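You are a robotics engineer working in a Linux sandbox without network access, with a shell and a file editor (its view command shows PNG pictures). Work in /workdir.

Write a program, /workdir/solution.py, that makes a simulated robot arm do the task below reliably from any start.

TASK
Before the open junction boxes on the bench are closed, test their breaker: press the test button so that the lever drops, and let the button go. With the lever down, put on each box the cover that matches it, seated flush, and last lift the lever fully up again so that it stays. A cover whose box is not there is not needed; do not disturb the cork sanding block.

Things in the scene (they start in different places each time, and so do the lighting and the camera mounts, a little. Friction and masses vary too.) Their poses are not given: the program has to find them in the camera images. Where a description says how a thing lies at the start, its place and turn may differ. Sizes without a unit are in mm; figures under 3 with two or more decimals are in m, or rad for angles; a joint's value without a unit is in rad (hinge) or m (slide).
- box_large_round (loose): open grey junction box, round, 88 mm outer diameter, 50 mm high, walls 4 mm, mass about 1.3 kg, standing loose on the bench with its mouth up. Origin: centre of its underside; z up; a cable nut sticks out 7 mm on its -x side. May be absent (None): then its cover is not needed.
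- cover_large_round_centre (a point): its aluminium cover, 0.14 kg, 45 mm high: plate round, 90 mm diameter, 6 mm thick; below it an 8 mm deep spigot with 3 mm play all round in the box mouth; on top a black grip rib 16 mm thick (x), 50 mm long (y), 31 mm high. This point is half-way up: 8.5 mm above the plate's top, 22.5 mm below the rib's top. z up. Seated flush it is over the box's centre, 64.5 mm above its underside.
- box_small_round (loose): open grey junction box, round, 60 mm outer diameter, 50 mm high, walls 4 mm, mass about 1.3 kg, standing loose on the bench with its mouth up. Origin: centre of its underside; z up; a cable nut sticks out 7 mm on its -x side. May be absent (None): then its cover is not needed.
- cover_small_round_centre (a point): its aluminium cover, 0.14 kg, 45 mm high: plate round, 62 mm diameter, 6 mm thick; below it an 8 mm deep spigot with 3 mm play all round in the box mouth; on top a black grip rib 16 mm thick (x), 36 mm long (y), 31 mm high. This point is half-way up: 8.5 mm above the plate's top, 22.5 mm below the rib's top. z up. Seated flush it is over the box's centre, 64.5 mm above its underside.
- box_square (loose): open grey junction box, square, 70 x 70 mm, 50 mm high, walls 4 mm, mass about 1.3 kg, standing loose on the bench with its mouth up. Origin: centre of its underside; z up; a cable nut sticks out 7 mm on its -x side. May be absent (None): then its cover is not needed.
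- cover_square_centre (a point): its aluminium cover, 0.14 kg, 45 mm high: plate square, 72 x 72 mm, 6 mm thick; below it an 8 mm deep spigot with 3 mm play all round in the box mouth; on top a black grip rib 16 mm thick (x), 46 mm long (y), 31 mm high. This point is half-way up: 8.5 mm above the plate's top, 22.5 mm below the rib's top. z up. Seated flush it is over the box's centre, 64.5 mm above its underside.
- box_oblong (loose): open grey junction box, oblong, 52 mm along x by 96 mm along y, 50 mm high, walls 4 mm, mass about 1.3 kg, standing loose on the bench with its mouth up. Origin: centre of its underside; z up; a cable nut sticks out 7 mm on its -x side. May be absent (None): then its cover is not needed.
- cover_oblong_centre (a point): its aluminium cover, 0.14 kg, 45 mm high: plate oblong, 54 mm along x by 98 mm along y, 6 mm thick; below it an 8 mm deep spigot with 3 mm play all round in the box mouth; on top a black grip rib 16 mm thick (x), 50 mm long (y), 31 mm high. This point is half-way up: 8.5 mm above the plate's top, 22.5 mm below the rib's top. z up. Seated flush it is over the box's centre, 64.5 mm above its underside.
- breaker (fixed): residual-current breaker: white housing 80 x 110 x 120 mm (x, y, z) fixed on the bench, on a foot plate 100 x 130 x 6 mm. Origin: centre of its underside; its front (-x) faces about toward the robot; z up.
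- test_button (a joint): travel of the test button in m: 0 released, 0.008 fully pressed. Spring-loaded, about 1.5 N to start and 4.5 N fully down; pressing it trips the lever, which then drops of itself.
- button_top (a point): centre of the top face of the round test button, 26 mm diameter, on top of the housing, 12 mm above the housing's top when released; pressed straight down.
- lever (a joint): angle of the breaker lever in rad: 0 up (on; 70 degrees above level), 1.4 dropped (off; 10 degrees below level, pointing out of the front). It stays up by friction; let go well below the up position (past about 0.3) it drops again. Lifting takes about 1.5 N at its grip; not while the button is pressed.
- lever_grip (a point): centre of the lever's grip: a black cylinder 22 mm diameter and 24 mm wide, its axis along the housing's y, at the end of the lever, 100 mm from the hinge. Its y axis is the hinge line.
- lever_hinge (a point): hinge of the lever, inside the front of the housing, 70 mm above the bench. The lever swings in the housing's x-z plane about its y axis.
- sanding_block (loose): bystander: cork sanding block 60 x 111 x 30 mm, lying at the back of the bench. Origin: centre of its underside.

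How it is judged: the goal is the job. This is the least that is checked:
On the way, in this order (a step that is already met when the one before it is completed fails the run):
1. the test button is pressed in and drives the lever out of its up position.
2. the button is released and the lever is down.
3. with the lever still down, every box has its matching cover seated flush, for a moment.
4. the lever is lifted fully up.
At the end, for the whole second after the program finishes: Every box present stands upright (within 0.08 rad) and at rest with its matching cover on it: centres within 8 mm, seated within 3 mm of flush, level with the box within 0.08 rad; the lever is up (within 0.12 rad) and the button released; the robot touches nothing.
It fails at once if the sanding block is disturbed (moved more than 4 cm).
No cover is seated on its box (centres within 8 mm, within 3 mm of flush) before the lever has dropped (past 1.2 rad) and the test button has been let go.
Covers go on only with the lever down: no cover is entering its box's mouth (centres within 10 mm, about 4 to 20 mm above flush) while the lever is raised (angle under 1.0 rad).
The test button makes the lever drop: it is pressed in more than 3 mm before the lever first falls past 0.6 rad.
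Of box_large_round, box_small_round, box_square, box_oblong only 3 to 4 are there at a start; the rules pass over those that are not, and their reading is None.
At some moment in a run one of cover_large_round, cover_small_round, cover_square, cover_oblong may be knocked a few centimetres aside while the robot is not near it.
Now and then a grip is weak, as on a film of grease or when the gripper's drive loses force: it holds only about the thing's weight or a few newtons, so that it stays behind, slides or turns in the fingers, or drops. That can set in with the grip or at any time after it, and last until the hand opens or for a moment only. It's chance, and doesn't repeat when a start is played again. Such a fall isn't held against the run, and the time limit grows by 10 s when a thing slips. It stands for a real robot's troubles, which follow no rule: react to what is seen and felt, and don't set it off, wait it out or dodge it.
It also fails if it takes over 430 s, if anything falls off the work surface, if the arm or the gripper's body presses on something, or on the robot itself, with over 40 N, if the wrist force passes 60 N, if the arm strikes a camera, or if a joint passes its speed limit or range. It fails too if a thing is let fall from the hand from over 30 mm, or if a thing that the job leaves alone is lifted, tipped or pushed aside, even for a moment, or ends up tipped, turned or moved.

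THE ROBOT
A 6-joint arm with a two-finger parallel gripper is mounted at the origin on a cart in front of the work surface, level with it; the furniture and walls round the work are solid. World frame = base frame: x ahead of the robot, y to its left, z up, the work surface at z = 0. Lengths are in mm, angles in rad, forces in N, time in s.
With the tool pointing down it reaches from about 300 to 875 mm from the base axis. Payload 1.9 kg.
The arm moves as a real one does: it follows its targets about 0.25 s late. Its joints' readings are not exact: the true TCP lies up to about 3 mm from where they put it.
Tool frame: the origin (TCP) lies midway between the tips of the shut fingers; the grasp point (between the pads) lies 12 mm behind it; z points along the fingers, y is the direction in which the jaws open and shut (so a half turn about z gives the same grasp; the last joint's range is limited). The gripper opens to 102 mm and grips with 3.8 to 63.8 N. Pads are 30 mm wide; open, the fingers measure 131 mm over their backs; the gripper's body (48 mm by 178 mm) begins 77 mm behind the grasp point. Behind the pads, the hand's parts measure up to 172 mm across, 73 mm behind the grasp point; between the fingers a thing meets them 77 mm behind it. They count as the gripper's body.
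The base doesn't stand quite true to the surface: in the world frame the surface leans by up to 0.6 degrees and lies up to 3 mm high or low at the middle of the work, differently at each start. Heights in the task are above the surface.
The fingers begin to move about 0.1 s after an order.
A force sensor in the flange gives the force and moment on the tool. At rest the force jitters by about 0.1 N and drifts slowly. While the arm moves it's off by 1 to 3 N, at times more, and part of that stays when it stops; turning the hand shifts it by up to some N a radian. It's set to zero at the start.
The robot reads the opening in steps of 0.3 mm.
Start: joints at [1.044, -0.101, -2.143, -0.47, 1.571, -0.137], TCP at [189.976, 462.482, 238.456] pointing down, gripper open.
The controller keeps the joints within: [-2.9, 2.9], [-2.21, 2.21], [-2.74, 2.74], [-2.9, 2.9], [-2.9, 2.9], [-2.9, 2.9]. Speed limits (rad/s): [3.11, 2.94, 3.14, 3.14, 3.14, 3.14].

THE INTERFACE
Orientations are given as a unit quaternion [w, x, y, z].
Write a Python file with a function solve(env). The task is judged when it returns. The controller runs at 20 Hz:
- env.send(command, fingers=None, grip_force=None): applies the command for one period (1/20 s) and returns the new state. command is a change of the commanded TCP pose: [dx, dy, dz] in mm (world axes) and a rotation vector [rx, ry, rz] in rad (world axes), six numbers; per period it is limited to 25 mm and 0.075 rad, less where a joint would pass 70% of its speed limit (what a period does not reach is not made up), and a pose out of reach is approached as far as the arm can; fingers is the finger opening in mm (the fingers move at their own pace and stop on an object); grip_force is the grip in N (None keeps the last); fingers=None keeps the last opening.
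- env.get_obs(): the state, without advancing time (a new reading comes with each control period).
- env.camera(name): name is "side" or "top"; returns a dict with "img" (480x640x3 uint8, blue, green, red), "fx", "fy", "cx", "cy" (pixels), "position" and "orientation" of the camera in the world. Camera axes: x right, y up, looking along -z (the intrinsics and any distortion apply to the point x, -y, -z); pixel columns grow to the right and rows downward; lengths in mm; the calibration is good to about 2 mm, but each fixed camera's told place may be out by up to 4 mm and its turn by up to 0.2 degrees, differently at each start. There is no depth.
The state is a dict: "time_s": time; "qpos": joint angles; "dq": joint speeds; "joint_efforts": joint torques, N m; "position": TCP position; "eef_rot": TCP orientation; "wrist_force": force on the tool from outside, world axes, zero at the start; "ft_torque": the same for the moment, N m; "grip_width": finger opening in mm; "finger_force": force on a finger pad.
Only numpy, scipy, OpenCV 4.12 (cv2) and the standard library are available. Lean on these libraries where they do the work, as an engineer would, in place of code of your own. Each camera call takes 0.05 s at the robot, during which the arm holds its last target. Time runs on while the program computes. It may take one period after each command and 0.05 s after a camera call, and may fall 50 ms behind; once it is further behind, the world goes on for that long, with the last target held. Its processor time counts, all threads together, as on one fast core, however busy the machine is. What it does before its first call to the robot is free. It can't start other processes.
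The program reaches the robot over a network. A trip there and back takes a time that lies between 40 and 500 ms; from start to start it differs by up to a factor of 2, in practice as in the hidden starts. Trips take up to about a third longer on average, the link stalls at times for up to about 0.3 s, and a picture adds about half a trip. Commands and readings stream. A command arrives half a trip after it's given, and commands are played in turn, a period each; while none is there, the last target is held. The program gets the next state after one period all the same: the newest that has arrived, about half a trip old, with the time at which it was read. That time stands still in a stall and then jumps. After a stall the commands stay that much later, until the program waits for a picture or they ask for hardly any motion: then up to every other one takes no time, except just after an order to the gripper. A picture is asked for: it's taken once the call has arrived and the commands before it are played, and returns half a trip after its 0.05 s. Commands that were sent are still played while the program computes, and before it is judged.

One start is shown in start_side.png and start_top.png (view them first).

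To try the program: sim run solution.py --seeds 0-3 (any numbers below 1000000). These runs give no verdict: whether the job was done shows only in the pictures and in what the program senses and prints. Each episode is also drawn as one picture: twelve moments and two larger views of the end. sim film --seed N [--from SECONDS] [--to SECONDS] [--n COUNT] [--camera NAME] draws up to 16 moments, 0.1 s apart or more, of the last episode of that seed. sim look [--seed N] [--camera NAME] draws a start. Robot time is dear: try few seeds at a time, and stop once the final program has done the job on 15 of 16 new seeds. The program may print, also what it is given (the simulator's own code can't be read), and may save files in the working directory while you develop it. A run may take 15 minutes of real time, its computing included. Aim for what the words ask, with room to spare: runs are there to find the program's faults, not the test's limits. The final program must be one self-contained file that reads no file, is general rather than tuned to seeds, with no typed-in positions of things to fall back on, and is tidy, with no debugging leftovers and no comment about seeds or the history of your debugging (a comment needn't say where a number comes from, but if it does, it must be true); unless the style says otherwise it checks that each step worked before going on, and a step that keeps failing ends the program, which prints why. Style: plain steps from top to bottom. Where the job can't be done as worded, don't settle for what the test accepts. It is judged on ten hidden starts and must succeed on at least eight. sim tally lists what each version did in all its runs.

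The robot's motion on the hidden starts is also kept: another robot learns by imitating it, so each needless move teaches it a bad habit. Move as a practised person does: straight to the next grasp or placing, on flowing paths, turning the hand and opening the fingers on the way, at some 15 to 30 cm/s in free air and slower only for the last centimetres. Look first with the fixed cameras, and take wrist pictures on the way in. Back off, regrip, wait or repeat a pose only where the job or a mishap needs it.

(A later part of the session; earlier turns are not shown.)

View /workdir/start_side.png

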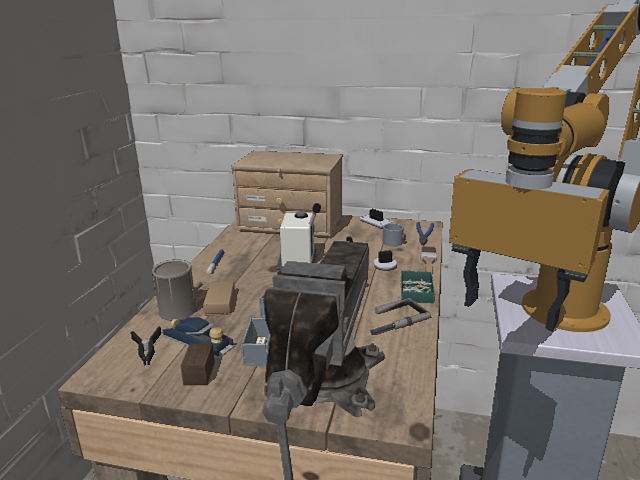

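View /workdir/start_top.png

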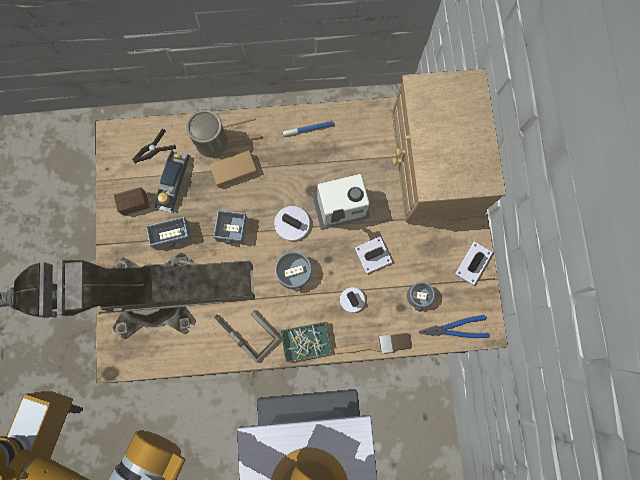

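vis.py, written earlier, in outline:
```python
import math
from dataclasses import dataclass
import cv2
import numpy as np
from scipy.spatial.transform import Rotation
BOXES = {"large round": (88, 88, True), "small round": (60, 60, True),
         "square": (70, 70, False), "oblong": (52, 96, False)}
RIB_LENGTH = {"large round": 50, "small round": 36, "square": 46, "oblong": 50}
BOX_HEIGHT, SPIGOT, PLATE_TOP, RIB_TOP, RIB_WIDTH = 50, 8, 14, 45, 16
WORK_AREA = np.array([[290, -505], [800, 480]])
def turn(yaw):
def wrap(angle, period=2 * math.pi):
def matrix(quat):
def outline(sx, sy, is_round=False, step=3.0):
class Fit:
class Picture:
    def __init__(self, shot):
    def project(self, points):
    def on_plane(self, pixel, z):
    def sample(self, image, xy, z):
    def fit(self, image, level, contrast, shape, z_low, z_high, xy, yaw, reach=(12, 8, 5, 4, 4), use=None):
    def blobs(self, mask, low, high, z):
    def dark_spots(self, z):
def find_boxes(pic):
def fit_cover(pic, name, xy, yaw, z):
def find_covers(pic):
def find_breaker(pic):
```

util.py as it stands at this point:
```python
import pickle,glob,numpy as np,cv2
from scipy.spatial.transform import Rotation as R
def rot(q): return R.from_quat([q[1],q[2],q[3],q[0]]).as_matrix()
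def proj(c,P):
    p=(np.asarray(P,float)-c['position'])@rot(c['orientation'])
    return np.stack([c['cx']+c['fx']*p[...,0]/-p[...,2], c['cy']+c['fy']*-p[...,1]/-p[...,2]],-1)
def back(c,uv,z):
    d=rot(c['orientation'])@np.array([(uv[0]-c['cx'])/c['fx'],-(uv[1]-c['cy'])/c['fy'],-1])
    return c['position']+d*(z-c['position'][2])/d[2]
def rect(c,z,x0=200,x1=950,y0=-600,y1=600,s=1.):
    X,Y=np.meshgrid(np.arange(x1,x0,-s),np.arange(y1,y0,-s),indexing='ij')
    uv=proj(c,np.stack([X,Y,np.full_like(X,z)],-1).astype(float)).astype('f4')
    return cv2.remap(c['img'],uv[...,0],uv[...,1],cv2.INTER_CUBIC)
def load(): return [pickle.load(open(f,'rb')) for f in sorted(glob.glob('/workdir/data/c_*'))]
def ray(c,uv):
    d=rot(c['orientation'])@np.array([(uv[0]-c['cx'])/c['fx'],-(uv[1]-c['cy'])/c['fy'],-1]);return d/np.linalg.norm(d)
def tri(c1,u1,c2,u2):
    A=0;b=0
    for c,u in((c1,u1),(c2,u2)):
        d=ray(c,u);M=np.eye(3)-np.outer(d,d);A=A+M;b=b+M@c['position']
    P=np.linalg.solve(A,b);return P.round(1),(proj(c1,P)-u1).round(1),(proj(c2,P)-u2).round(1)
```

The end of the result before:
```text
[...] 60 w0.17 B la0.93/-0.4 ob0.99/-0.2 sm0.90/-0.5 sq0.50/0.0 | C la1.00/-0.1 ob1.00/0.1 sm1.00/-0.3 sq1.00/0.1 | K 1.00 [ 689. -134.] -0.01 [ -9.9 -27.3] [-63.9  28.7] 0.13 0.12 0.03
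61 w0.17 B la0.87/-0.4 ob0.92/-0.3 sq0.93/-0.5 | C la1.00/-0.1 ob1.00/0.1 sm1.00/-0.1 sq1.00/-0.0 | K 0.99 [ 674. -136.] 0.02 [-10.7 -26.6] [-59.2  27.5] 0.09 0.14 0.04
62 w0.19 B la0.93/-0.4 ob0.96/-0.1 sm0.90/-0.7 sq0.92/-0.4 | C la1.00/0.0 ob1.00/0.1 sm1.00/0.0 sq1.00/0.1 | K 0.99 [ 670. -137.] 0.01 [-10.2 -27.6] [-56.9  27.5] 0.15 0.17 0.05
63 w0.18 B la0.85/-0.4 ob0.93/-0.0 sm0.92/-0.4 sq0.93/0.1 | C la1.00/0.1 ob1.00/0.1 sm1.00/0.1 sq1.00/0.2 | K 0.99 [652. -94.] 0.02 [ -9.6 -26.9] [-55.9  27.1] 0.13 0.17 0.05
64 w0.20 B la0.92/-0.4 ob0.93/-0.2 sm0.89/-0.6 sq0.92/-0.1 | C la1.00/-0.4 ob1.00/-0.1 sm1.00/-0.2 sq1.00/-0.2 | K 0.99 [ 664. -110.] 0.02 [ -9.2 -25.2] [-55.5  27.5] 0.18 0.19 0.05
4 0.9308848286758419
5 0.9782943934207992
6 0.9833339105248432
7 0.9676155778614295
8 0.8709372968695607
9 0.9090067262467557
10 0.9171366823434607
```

```bash
cd /workdir; cat > clr.py <<'E'
import pickle
from vis import *
L=pickle.load(open('looks.pkl','rb'))
def gap(c,yaw,h,c2,yaw2,h2):
    A=turn(yaw);B=turn(yaw2);d=np.array(c2)-c;M=abs(A.T@B)
    return max((abs(A.T@d)-h-M@h2).max(),(abs(B.T@d)-h2-M.T@h).max())
allc=[];allb=[]
for i,c in enumerate(L):
    p=Picture(c);b={n:f for n,f in find_boxes(p).items() if f.score>.78};cv=find_covers(p);k=find_breaker(p)
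    obs={'vise':((481,300),0,(42,212)),'jaw':((484,480),0,(56,150)),'cab':((770,-420),0,(160,127)),'wall':((500,-1037),0,(900,500)),'brk':(k.xy,k.yaw,(40,55))}
    for kind,dd in(('C',cv),('B',b)):
      for n,f in dd.items():
        (allc if kind=='C' else allb).append([*f.xy,f.yaw])
        g={o:gap(f.xy,f.yaw+np.pi/2,np.array([24,89]),*v[:2],np.array(v[2])) for o,v in obs.items() if not(kind=='B' and o=='brk')}
        o=min(g,key=g.get)
        if g[o]<22 and (kind=='C' or n=='oblong'):
            g2=min(gap(f.xy,f.yaw,np.array([24,89]),*v[:2],np.array(v[2])) for o,v in obs.items())
            print(i,kind,n,f.xy.round(),round(f.yaw,2),o,round(g[o]),'alt',round(g2))
    lv=k.xy+turn(k.yaw)@(-121,27)
    dm=min((np.linalg.norm(f.xy-lv)-max(BOXES[n][:2])/2,kind,n) for kind,dd in(('C',cv),('B',b)) for n,f in dd.items())
    if dm[0]<35: print('   lever near',i,dm)
for a in (allc,allb): print(np.min(a,0),np.max(a,0))
E
python3 clr.py
```

```text
0 C oblong [621. 137.] 0.12 vise 7 alt 64
0 C small round [ 466. -462.] -1.05 wall -15 alt 9
0 C large round [ 554. -243.] 0.25 brk 2 alt 11
1 C oblong [618. 257.] -0.72 vise 13 alt 19
   lever near 2 (np.float64(13.168563766273436), 'B', 'square')
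3 C oblong [629. 120.] 0.12 vise 15 alt 72
3 C square [ 533. -166.] 0.97 brk 21 alt -3
   lever near 3 (np.float64(11.875954821085294), 'C', 'square')
5 C square [ 550. -210.] 0.87 brk 10 alt 11
5 B oblong [638. 334.] -0.04 jaw 9 alt 74
   lever near 5 (np.float64(6.47776607156618), 'B', 'large round')
7 C small round [519. -44.] -0.77 brk -8 alt 19
   lever near 7 (np.float64(-13.184254636496437), 'C', 'small round')
8 B oblong [477.  10.] -0.64 vise 16 alt -8
10 C oblong [660. -31.] -0.97 brk 15 alt 45
11 C square [622. 197.] -0.31 vise 7 alt 49
11 C large round [ 543. -235.] -0.95 cab -3 alt 15
12 C small round [500. -11.] -0.97 vise 12 alt 44
13 C small round [ 521. -209.] 0.19 brk -11 alt 49
14 C oblong [722.  -5.] 1.15 brk -15 alt 50
15 C large round [502.  11.] -0.65 vise 4 alt 5
15 C small round [ 497. -406.] -0.18 cab 21 alt 40
16 C oblong [ 547. -172.] 0.61 brk 11 alt 42
   lever near 16 (np.float64(19.17982023795477), 'C', 'oblong')
   lever near 17 (np.float64(16.065818218594742), 'C', 'small round')
19 C square [530.   4.] 1.15 vise 17 alt 26
19 B oblong [625. 336.] 0.04 jaw -5 alt 57
20 C small round [700. -25.] -0.62 brk 17 alt -25
   lever near 20 (np.float64(25.853537703299658), 'C', 'square')
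21 C oblong [633. 270.] -0.26 jaw 16 alt 63
   lever near 21 (np.float64(24.104580090311188), 'C', 'square')
22 C square [520.  14.] -0.68 vise -1 alt 20
   lever near 22 (np.float64(14.658405058229093), 'B', 'small round')
23 C large round [ 546. -253.] -0.71 cab -14 alt 0
23 B oblong [623. 133.] -0.16 vise 8 alt 67
24 C large round [ 557. -191.] 0.12 brk -9 alt 19
25 C oblong [ 499. -459.] -0.11 cab 20 alt -13
   lever near 25 (np.float64(26.456478263580365), 'B', 'oblong')
26 C square [ 491. -459.] 1.24 wall -14 alt 27
27 C oblong [632. 281.] 0.56 vise 21 alt 24
27 C large round [622. 138.] 0.5 vise 9 alt 35
28 C small round [ 538. -237.] 1.12 brk 4 alt 1
   lever near 29 (np.float64(28.436331495285387), 'B', 'large round')
30 C large round [633. 343.] -0.87 jaw 17 alt 25
31 C oblong [ 539. -272.] -0.14 cab -15 alt 49
31 C square [685.   0.] -0.67 brk 19 alt -5
31 C small round [642. 308.] 0.22 jaw 20 alt 59
   lever near 32 (np.float64(-2.8068490185434953), 'C', 'square')
   lever near 34 (np.float64(26.918088244482206), 'B', 'oblong')
35 C small round [ 498. -459.] 0.18 cab 20 alt -14
36 B oblong [635. 297.] -0.03 jaw 7 alt 72
37 C oblong [ 447. -447.] 1.01 wall 2 alt 22
38 C oblong [ 531. -225.] -0.67 cab 15 alt 39
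39 B oblong [ 514. -238.] -0.26 cab 18 alt 81
40 C square [684.   2.] 0.58 brk 7 alt 25
40 C small round [493.  24.] -0.97 vise -23 alt 12
   lever near 41 (np.float64(25.117774413338893), 'B', 'small round')
42 C oblong [633. 336.] -0.23 jaw 1 alt 65
42 C small round [ 556. -227.] -1.18 cab -2 alt -6
43 C oblong [ 538. -256.] -0.56 cab -8 alt 51
44 C small round [ 548. -243.] 0.4 brk -16 alt 5
   lever near 44 (np.float64(25.007185885134874), 'B', 'large round')
45 C oblong [637. 299.] -0.02 jaw 8 alt 73
45 C large round [621. 133.] 0.55 vise 10 alt 31
   lever near 46 (np.float64(27.892373831329067), 'B', 'large round')
   lever near 47 (np.float64(10.719210938574335), 'C', 'oblong')
48 C square [704.  -2.] 0.79 brk 8 alt 49
48 C small round [642. 306.] 0.19 jaw 18 alt 61
   lever near 48 (np.float64(22.86581832290058), 'B', 'large round')
49 C large round [633.  65.] -0.54 vise 22 alt 40
50 C small round [627. 357.] 0.73 jaw 14 alt 9
50 B oblong [480.  32.] -0.38 vise 13 alt -35
51 C square [ 456. -436.] 1.21 wall 9 alt 47
51 C large round [654.  -4.] -1.01 brk -3 alt 14
53 C small round [608. 143.] -1.06 vise 21 alt -4
54 C large round [ 502. -436.] 0.97 wall 14 alt 21
   lever near 54 (np.float64(14.185104100678224), 'B', 'square')
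55 C oblong [701.  44.] -1.19 brk 15 alt 64
   lever near 56 (np.float64(14.798254097003046), 'B', 'oblong')
57 C large round [496. -62.] -0.79 brk 22 alt 70
57 B oblong [ 521. -269.] -0.06 cab 1 alt 51
   lever near 57 (np.float64(30.969207001643696), 'C', 'large round')
59 C oblong [632. 322.] 0.16 jaw 0 alt 53
59 C square [654.   5.] -1.09 brk -14 alt 51
59 C large round [495.   5.] 0.95 vise 1 alt 11
60 C small round [ 509. -403.] 0.68 cab 17 alt 27
61 C oblong [629. 292.] -0.98 jaw 19 alt 18
62 C oblong [ 542. -209.] 0.76 brk 7 alt 18
62 C large round [636. 343.] -0.8 jaw 17 alt 33
63 B oblong [ 508. -365.] -0.28 cab 10 alt 54
[ 391.28367598 -462.47108973   -1.30920196] [722.30231178 357.4473566    1.28796912]
[ 392.9052377  -456.30296119   -1.41353798] [720.04523725 350.17446993   0.79685914]
```

```bash
cd /workdir; cat > exp1.py <<'E'
import sys,pickle
sys.path.insert(0,'/workdir')
from vis import *
def Rof(yaw,tilt=0): return Rotation.from_euler('ZXY',[yaw,math.pi,tilt])
def solve(env):
    log=[];shots=[]
    o=env.get_obs();R0=matrix(o['eef_rot'])
    cur=np.array([189.976,462.482,238.456,math.atan2(R0[1,0],R0[0,0])])
    def step(p,**k):
        nonlocal cur
        o=env.send(np.r_[p[:3]-cur[:3],0,0,p[3]-cur[3]],**k);cur=np.array(p,float);log.append((cur.copy(),o));return o
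    def go(p,v=250,**k):
        a=cur.copy();p=np.array(p,float);d=max(np.linalg.norm((p-a)[:3]),abs(p[3]-a[3])*230);n=int(max(6,d/v*20*1.5))
        for i in range(1,n+1):
            s=i/n;step(a+(p-a)*s*s*(3-2*s),**k)
    def wait(n,**k):
        for _ in range(n):step(cur,**k)
    def snap(tag):
        wait(8);t=env.camera('top');s=env.camera('side');wait(1);shots.append((tag,t,s,log[-1][1],cur.copy()))
    snap('start');p=Picture(shots[0][1]);B=find_boxes(p);C=find_covers(p);K=find_breaker(p)
    b=K.xy+turn(K.yaw)@(-8,-27)
    go([*b,240,0],fingers=0,grip_force=20);go([*b,150,0]);snap('button')
    f0=log[-1][1]['wrist_force']
    while cur[2]>112:
        o=step(cur-[0,0,.25,0])
        if o['wrist_force'][2]-f0[2]>9:break
    wait(10);go([*b,230,0],fingers=45)
    for n in ('large round','oblong','square'):
        c=C[n];y=wrap(c.yaw+math.pi/2,math.pi);x=B[n];y2=y if n=='large round' else y+wrap(x.yaw+math.pi/2-y,math.pi)
        go([*c.xy,230,y],fingers=45);go([*c.xy,70,y]);snap(n+' pre');go([*c.xy,24,y],v=100);wait(6);wait(20,fingers=0,grip_force=25)
        go([*c.xy,230,y]);go([*x.xy,230,y2]);go([*x.xy,95,y2]);snap(n+' box')
        f0=log[-1][1]['wrist_force']
        while cur[2]>55:
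            o=step(cur-[0,0,.5,0])
            if o['wrist_force'][2]-f0[2]>4:break
        wait(10);wait(12,fingers=45);go([*x.xy,230,y2])
    go([400,0,230,0]);snap('end')
    pickle.dump((log,shots),open('/workdir/data/exp1.pkl','wb'))
E
sim run exp1.py --seeds 0
```

```text
seed 0: stopped at 14.46 s: the force at the wrist passed 60 N (14.46 s, 0.13 s of it while the program computed)
  peaks (forces smoothed over 0.04 s; joint_speed as a share of its limit): {'wrist_N': 60.09, 'joint_speed': 0.18}
seed 0 drawn, picture: /workdir/pics/film_5_0.png
1 run
```

```bash
cd /workdir; python3 - <<'E'
s=open('exp1.py').read()
s=s.replace("log=[];shots=[]","log=[];shots=[];F=open('/workdir/data/exp1.pkl','wb')")
s=s.replace("log.append((cur.copy(),o));","log.append((cur.copy(),o));pickle.dump(log[-1],F);F.flush();")
s=s.replace("shots.append((tag,t,s,log[-1][1],cur.copy()))","shots.append((tag,t,s,log[-1][1],cur.copy()));pickle.dump(shots[-1],F);F.flush()")
s=s.replace("f0[2]>9","f0[2]>3.2").replace("f0[2]>4","f0[2]>2").replace("[0,0,.5,0]","[0,0,.25,0]").replace("grip_force=25","grip_force=12")
s=s.replace("    pickle.dump((log,shots),open('/workdir/data/exp1.pkl','wb'))\n","")
open('exp1.py','w').write(s)
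E
cat >> util.py <<'E'
def stream(f):
    out=[];F=open(f,'rb')
    while True:
        try: out.append(pickle.load(F))
        except Exception: return out
E
sim run exp1.py --seeds 0; python3 -c "
from util import *
import matplotlib
" ; python3 -c "
from util import *
np.set_printoptions(precision=2,suppress=True,linewidth=200)
S=stream('data/exp1.pkl');L=[s for s in S if len(s)==2]
for i,(c,o) in enumerate(L):
    if (i<260 and i%2==0) : print(i,'%.2f'%o['time_s'],c[:3],o['position'],o['wrist_force'],o['grip_width'].__round__(1),round(o['finger_force'],1))
"
```

```text
seed 0: ran (82.86 s, 0.07 s of it while the program computed)
  peaks (forces smoothed over 0.04 s; joint_speed as a share of its limit): {'wrist_N': 23.9, 'joint_speed': 0.4}
seed 0 drawn, picture: /workdir/pics/film_6_0.png
1 run
0 0.00 [189.98 462.48 238.46] [189.73 462.06 237.7 ] [0. 0. 0.] 101.9 0.0
2 0.00 [189.98 462.48 238.46] [189.73 462.06 237.7 ] [0. 0. 0.] 101.9 0.0
4 0.03 [189.98 462.48 238.46] [189.73 462.06 237.7 ] [ 0.06 -0.08  0.03] 101.9 0.0
6 0.16 [189.98 462.48 238.46] [189.73 462.05 237.69] [-0.2   0.13 -0.24] 101.9 0.0
8 1.58 [189.98 462.48 238.46] [189.73 462.05 237.69] [0.31 0.16 0.11] 101.9 0.0
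10 1.82 [190.67 461.59 238.46] [189.73 462.05 237.69] [ 0.16 -0.12 -0.11] 101.9 0.0
12 1.93 [192.71 458.98 238.47] [189.73 462.06 237.71] [ 0.43  0.1  -0.16] 101.9 0.0
14 2.00 [196.03 454.72 238.48] [189.73 462.06 237.7 ] [ 0.05 -0.26  0.25] 101.9 0.0
16 2.09 [200.57 448.9  238.49] [189.73 462.05 237.69] [ 0.19 -0.21 -0.21] 101.9 0.0
18 2.18 [206.26 441.6  238.51] [189.73 462.06 237.7 ] [-0.08  0.25  0.17] 101.9 0.0
20 2.31 [213.05 432.9  238.53] [189.73 462.06 237.71] [-0.05  0.13 -0.22] 85.7 0.0
22 2.38 [220.85 422.89 238.56] [190.04 461.86 237.87] [-0.34 -0.07 -0.29] 67.2 0.0
24 2.53 [229.62 411.64 238.59] [192.87 458.61 238.25] [-1.28  0.27  0.17] 19.9 0.0
26 2.58 [239.29 399.25 238.62] [194.44 456.83 238.42] [ 0.04  0.58 -0.1 ] 7.3 0.0
28 2.67 [249.79 385.78 238.66] [197.98 452.43 238.57] [-0.24  0.86 -0.39] 1.0 0.0
30 2.77 [261.05 371.33 238.7 ] [202.88 446.18 238.6 ] [-0.07  0.64 -0.93] 0.3 0.0
32 2.91 [273.03 355.98 238.74] [211.11 435.73 238.66] [ 0.34 -0.16 -0.19] 0.3 0.0
34 3.03 [285.64 339.81 238.78] [220.28 424.16 238.79] [ 0.88 -0.47  0.04] 0.3 0.0
36 3.13 [298.83 322.89 238.83] [226.44 416.52 239.08] [-0.12  0.08 -0.36] 0.3 0.0
38 3.20 [312.53 305.32 238.87] [230.51 411.06 238.81] [-0.41  0.13 -0.11] 0.3 0.0
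40 3.27 [326.68 287.17 238.92] [236.16 403.53 238.48] [0.04 0.68 0.11] 0.3 0.0
42 3.41 [341.22 268.53 238.97] [248.99 387.33 238.63] [-0.56  0.03 -0.16] 0.3 0.0
44 3.52 [356.08 249.48 239.02] [261.88 371.11 238.85] [ 1.11  0.34 -0.81] 0.3 0.0
46 3.60 [371.19 230.1  239.07] [270.74 359.91 238.93] [-0.02 -0.08 -1.13] 0.3 0.0
48 3.73 [386.49 210.47 239.12] [286.35 340.11 239.05] [-0.03 -0.17 -0.24] 0.3 0.0
50 3.82 [401.93 190.68 239.18] [298.39 324.83 239.13] [ 2.2  -0.08 -0.07] 0.3 0.0
52 3.88 [417.43 170.81 239.23] [306.28 314.79 239.18] [ 1.68  0.17 -0.12] 0.3 0.0
54 4.03 [432.92 150.93 239.28] [327.29 288.05 239.3 ] [ 1.16  0.45 -0.1 ] 0.3 0.0
56 4.08 [448.36 131.14 239.33] [334.49 278.87 239.34] [ 1.8  -0.75  0.4 ] 0.3 0.0
58 4.17 [463.66 111.52 239.38] [349.04 260.11 239.35] [ 1.71 -1.05  0.1 ] 0.3 0.0
60 4.30 [478.77  92.14 239.44] [366.78 235.8  238.66] [ 2.18 -0.86 -0.17] 0.3 0.0
62 4.41 [493.63  73.09 239.49] [383.06 214.74 238.63] [ 1.49  0.2  -0.07] 0.3 0.0
64 4.51 [508.17  54.44 239.54] [398.38 195.14 238.73] [ 2.39 -1.07 -0.51] 0.3 0.0
66 4.56 [522.32  36.3  239.58] [406.05 185.29 238.76] [ 2.9   0.04 -0.91] 0.3 0.0
68 4.65 [536.02  18.73 239.63] [420.14 167.2  238.83] [ 2.97 -1.07 -0.5 ] 0.3 0.0
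70 4.81 [549.21   1.81 239.68] [444.4  135.98 238.96] [ 2.43 -2.12 -0.26] 0.3 0.0
72 4.87 [561.82 -14.36 239.72] [453.29 124.54 239.  ] [ 2.78 -1.97  0.06] 0.3 0.0
74 5.01 [573.8  -29.72 239.76] [474.61  97.05 239.09] [ 3.53 -2.13 -0.22] 0.3 0.0
76 5.05 [585.06 -44.17 239.8 ] [480.8   89.06 239.12] [ 2.8  -2.1  -0.39] 0.3 0.0
78 5.14 [595.56 -57.63 239.83] [494.24  71.71 239.16] [ 1.88 -2.66 -1.93] 0.3 0.0
80 5.33 [605.23 -70.03 239.87] [521.43  36.6  239.24] [ 3.11 -2.31 -0.39] 0.3 0.0
82 5.42 [614.   -81.27 239.9 ] [533.88  20.5  239.26] [ 3.13 -2.59 -0.51] 0.3 0.0
84 5.47 [621.8  -91.28 239.92] [539.45  13.36 239.31] [ 2.9  -2.28 -0.03] 0.3 0.0
86 5.63 [628.59 -99.98 239.94] [561.13 -14.04 239.82] [ 2.84 -2.35 -0.01] 0.3 0.0
88 5.72 [ 634.28 -107.28  239.96] [572.   -28.13 239.8 ] [ 4.39 -3.53  0.8 ] 0.3 0.0
90 5.79 [ 638.82 -113.1   239.98] [579.53 -37.91 239.78] [ 4.08 -3.8   0.29] 0.3 0.0
92 5.89 [ 642.14 -117.36  239.99] [590.22 -51.78 239.75] [ 3.67 -4.05  0.28] 0.3 0.0
94 6.01 [ 644.18 -119.98  240.  ] [601.67 -66.63 239.71] [ 3.86 -2.67 -0.02] 0.3 0.0
96 6.12 [ 644.87 -120.87  240.  ] [611.14 -78.96 239.64] [ 3.73 -3.38 -0.29] 0.3 0.0
98 6.23 [ 644.87 -120.87  230.64] [620.12 -90.34 239.72] [ 3.24 -4.01 -0.06] 0.3 0.0
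100 6.30 [ 644.87 -120.87  208.32] [624.9  -96.04 239.91] [ 3.25 -3.92  0.03] 0.3 0.0
102 6.40 [ 644.87 -120.87  181.68] [ 631.11 -103.53  239.95] [ 3.72 -3.98 -0.37] 0.3 0.0
104 6.52 [ 644.87 -120.87  159.36] [ 636.78 -110.58  239.86] [ 3.49 -4.23 -0.45] 0.3 0.0
106 6.60 [ 644.87 -120.87  150.  ] [ 639.83 -114.41  239.86] [ 3.88 -4.21 -0.03] 0.3 0.0
108 6.72 [ 644.87 -120.87  150.  ] [ 642.65 -117.96  239.85] [ 4.01 -3.93  0.18] 0.3 0.0
110 6.78 [ 644.87 -120.87  150.  ] [ 643.28 -118.9   238.86] [ 3.56 -3.97  0.13] 0.3 0.0
112 6.87 [ 644.87 -120.87  150.  ] [ 645.28 -120.11  234.44] [ 3.81 -3.49  1.79] 0.3 0.0
114 7.03 [ 644.87 -120.87  150.  ] [ 646.06 -120.72  205.64] [ 4.71 -4.93  0.52] 0.3 0.0
116 8.45 [ 644.87 -120.87  149.75] [ 644.88 -120.86  150.02] [ 4.52 -3.54  0.48] 0.3 0.0
118 8.56 [ 644.87 -120.87  149.25] [ 644.88 -120.86  150.01] [ 4.63 -3.6   0.38] 0.3 0.0
120 8.65 [ 644.87 -120.87  148.75] [ 644.88 -120.86  150.01] [ 4.54 -3.97  0.03] 0.3 0.0
122 8.75 [ 644.87 -120.87  148.25] [ 644.88 -120.85  150.  ] [ 4.25 -3.82 -0.06] 0.3 0.0
124 8.78 [ 644.87 -120.87  147.75] [ 644.88 -120.86  150.01] [ 4.49 -3.6   0.04] 0.3 0.0
126 8.93 [ 644.87 -120.87  147.25] [ 644.86 -120.86  149.95] [ 3.99 -3.79 -0.02] 0.3 0.0
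128 9.06 [ 644.87 -120.87  146.75] [ 644.91 -120.87  149.7 ] [ 4.03 -3.84  0.12] 0.3 0.0
130 9.16 [ 644.87 -120.87  146.25] [ 644.88 -120.86  149.26] [ 4.33 -3.83  0.17] 0.3 0.0
132 9.24 [ 644.87 -120.87  145.75] [ 644.87 -120.86  148.85] [ 3.93 -3.97  0.25] 0.3 0.0
134 9.34 [ 644.87 -120.87  145.25] [ 644.87 -120.85  148.38] [ 4.41 -3.84  0.26] 0.3 0.0
136 9.42 [ 644.87 -120.87  144.75] [ 644.86 -120.86  148.04] [ 4.2  -4.    0.06] 0.3 0.0
138 9.53 [ 644.87 -120.87  144.25] [ 644.88 -120.86  147.56] [ 4.4  -4.07 -0.03] 0.3 0.0
140 9.62 [ 644.87 -120.87  143.75] [ 644.87 -120.86  147.13] [ 4.21 -4.18  0.19] 0.3 0.0
142 9.69 [ 644.87 -120.87  143.25] [ 644.86 -120.86  146.8 ] [ 4.25 -4.03  0.15] 0.3 0.0
144 9.83 [ 644.87 -120.87  142.75] [ 644.88 -120.86  146.2 ] [ 4.07 -4.51  0.44] 0.3 0.0
146 9.96 [ 644.87 -120.87  142.25] [ 644.88 -120.86  145.59] [ 4.11 -4.61  0.55] 0.3 0.0
148 10.04 [ 644.87 -120.87  141.75] [ 644.88 -120.86  145.18] [ 3.62 -4.3   0.48] 0.3 0.0
150 10.15 [ 644.87 -120.87  141.25] [ 644.87 -120.86  144.63] [ 4.21 -4.01  0.31] 0.3 0.0
152 10.25 [ 644.87 -120.87  140.75] [ 644.87 -120.86  144.15] [ 3.79 -4.2   0.63] 0.3 0.0
154 10.35 [ 644.87 -120.87  140.25] [ 644.88 -120.87  143.68] [ 4.15 -4.42  0.27] 0.3 0.0
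156 10.44 [ 644.87 -120.87  139.75] [ 644.88 -120.87  143.22] [ 4.02 -3.8   0.54] 0.3 0.0
158 10.55 [ 644.87 -120.87  139.25] [ 644.87 -120.87  142.68] [ 4.21 -3.78  0.29] 0.3 0.0
160 10.66 [ 644.87 -120.87  138.75] [ 644.87 -120.86  142.14] [ 4.57 -4.35  0.37] 0.3 0.0
162 10.75 [ 644.87 -120.87  138.25] [ 644.87 -120.86  141.68] [ 3.72 -3.87  0.42] 0.3 0.0
164 10.85 [ 644.87 -120.87  137.75] [ 644.88 -120.86  141.19] [ 3.94 -3.89  0.36] 0.3 0.0
166 10.93 [ 644.87 -120.87  137.25] [ 644.88 -120.86  140.77] [ 4.12 -4.07  0.11] 0.3 0.0
168 11.03 [ 644.87 -120.87  136.75] [ 644.87 -120.86  140.31] [ 3.98 -3.8   0.34] 0.3 0.0
170 11.15 [ 644.87 -120.87  136.25] [ 644.87 -120.86  139.68] [ 3.86 -3.96 -0.3 ] 0.3 0.0
172 11.26 [ 644.87 -120.87  135.75] [ 644.88 -120.86  139.15] [ 3.61 -4.4   0.02] 0.3 0.0
174 11.34 [ 644.87 -120.87  135.25] [ 644.88 -120.86  138.73] [ 3.67 -3.76 -0.39] 0.3 0.0
176 11.43 [ 644.87 -120.87  134.75] [ 644.87 -120.86  138.3 ] [ 3.83 -3.6  -0.14] 0.3 0.0
178 11.50 [ 644.87 -120.87  134.25] [ 644.87 -120.86  138.01] [ 3.61 -3.8  -0.43] 0.3 0.0
180 11.65 [ 644.87 -120.87  133.75] [ 644.88 -120.86  137.31] [ 3.84 -3.65  0.27] 0.3 0.0
182 11.72 [ 644.87 -120.87  133.25] [ 644.87 -120.87  136.94] [ 3.98 -3.99  0.2 ] 0.3 0.0
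184 11.82 [ 644.87 -120.87  132.75] [ 644.87 -120.86  136.43] [ 4.28 -3.92  0.34] 0.3 0.0
186 11.93 [ 644.87 -120.87  132.25] [ 644.88 -120.86  135.91] [ 4.07 -3.8   1.07] 0.3 0.6
188 12.05 [ 644.87 -120.87  131.75] [ 644.89 -120.86  135.41] [ 2.67 -3.59  1.27] 0.3 0.8
190 12.15 [ 644.87 -120.87  131.25] [ 644.94 -120.89  135.01] [ 1.23 -3.39  3.61] 0.3 1.8
192 12.26 [ 644.87 -120.87  131.25] [ 644.94 -120.89  134.54] [ 0.51 -2.94  4.3 ] 0.3 2.2
194 12.36 [ 644.87 -120.87  131.25] [ 644.93 -120.88  133.99] [ 1.27 -2.85  3.28] 0.3 1.7
196 12.45 [ 644.87 -120.87  131.25] [ 644.91 -120.87  133.38] [ 1.71 -2.91  3.07] 0.3 1.4
198 12.53 [ 644.87 -120.87  131.25] [ 644.92 -120.87  132.94] [ 2.06 -2.7   2.92] 0.3 1.5
200 12.64 [ 644.87 -120.87  131.25] [ 644.91 -120.86  132.35] [ 2.46 -2.62  3.07] 0.3 1.4
202 12.74 [ 644.87 -120.87  139.86] [ 644.9  -120.86  131.88] [ 2.82 -2.67  2.93] 0.3 1.3
204 12.86 [ 644.87 -120.87  160.93] [ 644.91 -120.86  131.5 ] [ 2.78 -2.56  2.67] 0.3 1.4
206 12.95 [ 644.87 -120.87  187.34] [ 644.9  -120.86  131.4 ] [ 2.57 -2.54  2.81] 0.3 1.4
208 13.05 [ 644.87 -120.87  211.97] [ 644.91 -120.87  131.37] [ 2.81 -2.62  2.99] 0.3 1.4
210 13.16 [ 644.87 -120.87  227.7 ] [ 644.91 -120.86  131.35] [ 2.77 -2.74  3.06] 0.3 1.4
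212 13.24 [ 644.5  -120.98  230.  ] [ 644.73 -121.47  131.6 ] [ 4.55 -6.92  2.43] 10.6 1.3
214 13.33 [ 641.65 -121.83  230.  ] [ 643.4  -120.86  134.59] [ 3.46 -3.76 -1.6 ] 34.8 0.0
216 13.43 [ 636.22 -123.44  230.  ] [ 643.24 -120.75  147.63] [ 3.33 -3.56 -0.76] 43.7 0.0
218 13.55 [ 628.52 -125.74  230.  ] [ 644.58 -121.14  172.87] [ 3.8  -3.61 -0.66] 45.0 0.0
220 13.65 [ 618.83 -128.62  230.  ] [ 645.66 -121.46  194.91] [ 3.53 -3.87 -0.36] 45.0 0.0
222 13.74 [ 607.45 -132.01  230.  ] [ 645.76 -121.49  210.63] [ 3.95 -3.96  0.55] 45.0 0.0
224 13.81 [ 594.67 -135.81  230.  ] [ 645.71 -121.47  218.82] [ 3.37 -4.2   0.87] 45.0 0.0
226 13.86 [ 580.8  -139.94  230.  ] [ 645.3  -121.35  222.69] [ 3.63 -3.99  0.65] 45.0 0.0
228 13.98 [ 566.11 -144.31  230.  ] [ 642.6  -121.5   226.72] [ 4.05 -3.58  0.65] 45.0 0.0
230 14.16 [ 550.91 -148.84  230.  ] [ 633.25 -123.97  228.  ] [ 4.46 -3.06  0.12] 45.0 0.0
232 14.22 [ 535.49 -153.43  230.  ] [ 627.99 -125.4   228.07] [ 4.27 -2.53 -0.12] 45.0 0.0
234 14.33 [ 520.14 -158.    230.  ] [ 618.08 -128.4   228.43] [ 4.22 -2.95  0.08] 45.0 0.0
236 14.43 [ 505.16 -162.46  230.  ] [ 607.17 -131.71  228.66] [ 4.   -2.7  -1.24] 45.0 0.0
238 14.53 [ 490.84 -166.72  230.  ] [ 594.85 -135.44  228.84] [ 4.07 -1.9   0.3 ] 45.0 0.0
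240 14.63 [ 477.48 -170.7   230.  ] [ 581.38 -139.52  229.01] [ 3.45 -2.18 -0.59] 45.0 0.0
242 14.76 [ 465.36 -174.3   230.  ] [ 563.38 -144.95  229.2 ] [ 2.9  -1.26 -0.12] 45.0 0.0
244 14.86 [ 454.79 -177.45  230.  ] [ 548.41 -149.47  229.33] [ 1.76 -1.33 -0.55] 45.0 0.0
246 14.96 [ 446.06 -180.05  230.  ] [ 533.25 -154.02  229.45] [ 1.46 -0.47  0.37] 45.0 0.0
248 15.04 [ 439.45 -182.02  230.  ] [ 520.68 -157.78  229.53] [ 0.63 -0.57 -0.22] 45.0 0.0
250 15.12 [ 435.28 -183.26  230.  ] [ 508.35 -161.47  229.6 ] [ 0.37  0.24 -0.06] 45.0 0.0
252 15.26 [ 433.82 -183.69  230.  ] [ 489.69 -167.12  229.82] [ 0.03 -0.08 -0.53] 45.0 0.0
254 15.36 [ 433.82 -183.69  225.05] [ 477.07 -171.16  230.23] [ 0.21 -0.43 -0.5 ] 45.0 0.0
256 15.45 [ 433.82 -183.69  211.71] [ 466.34 -174.39  230.31] [-0.05  1.05  0.36] 45.0 0.0
258 15.53 [ 433.82 -183.69  192.21] [ 457.66 -176.94  230.32] [-1.12 -0.08 -0.45] 45.0 0.0
Traceback (most recent call last):
  File "<string>", line 3, in <module>
    import matplotlib
ModuleNotFoundError: No module named 'matplotlib'
```

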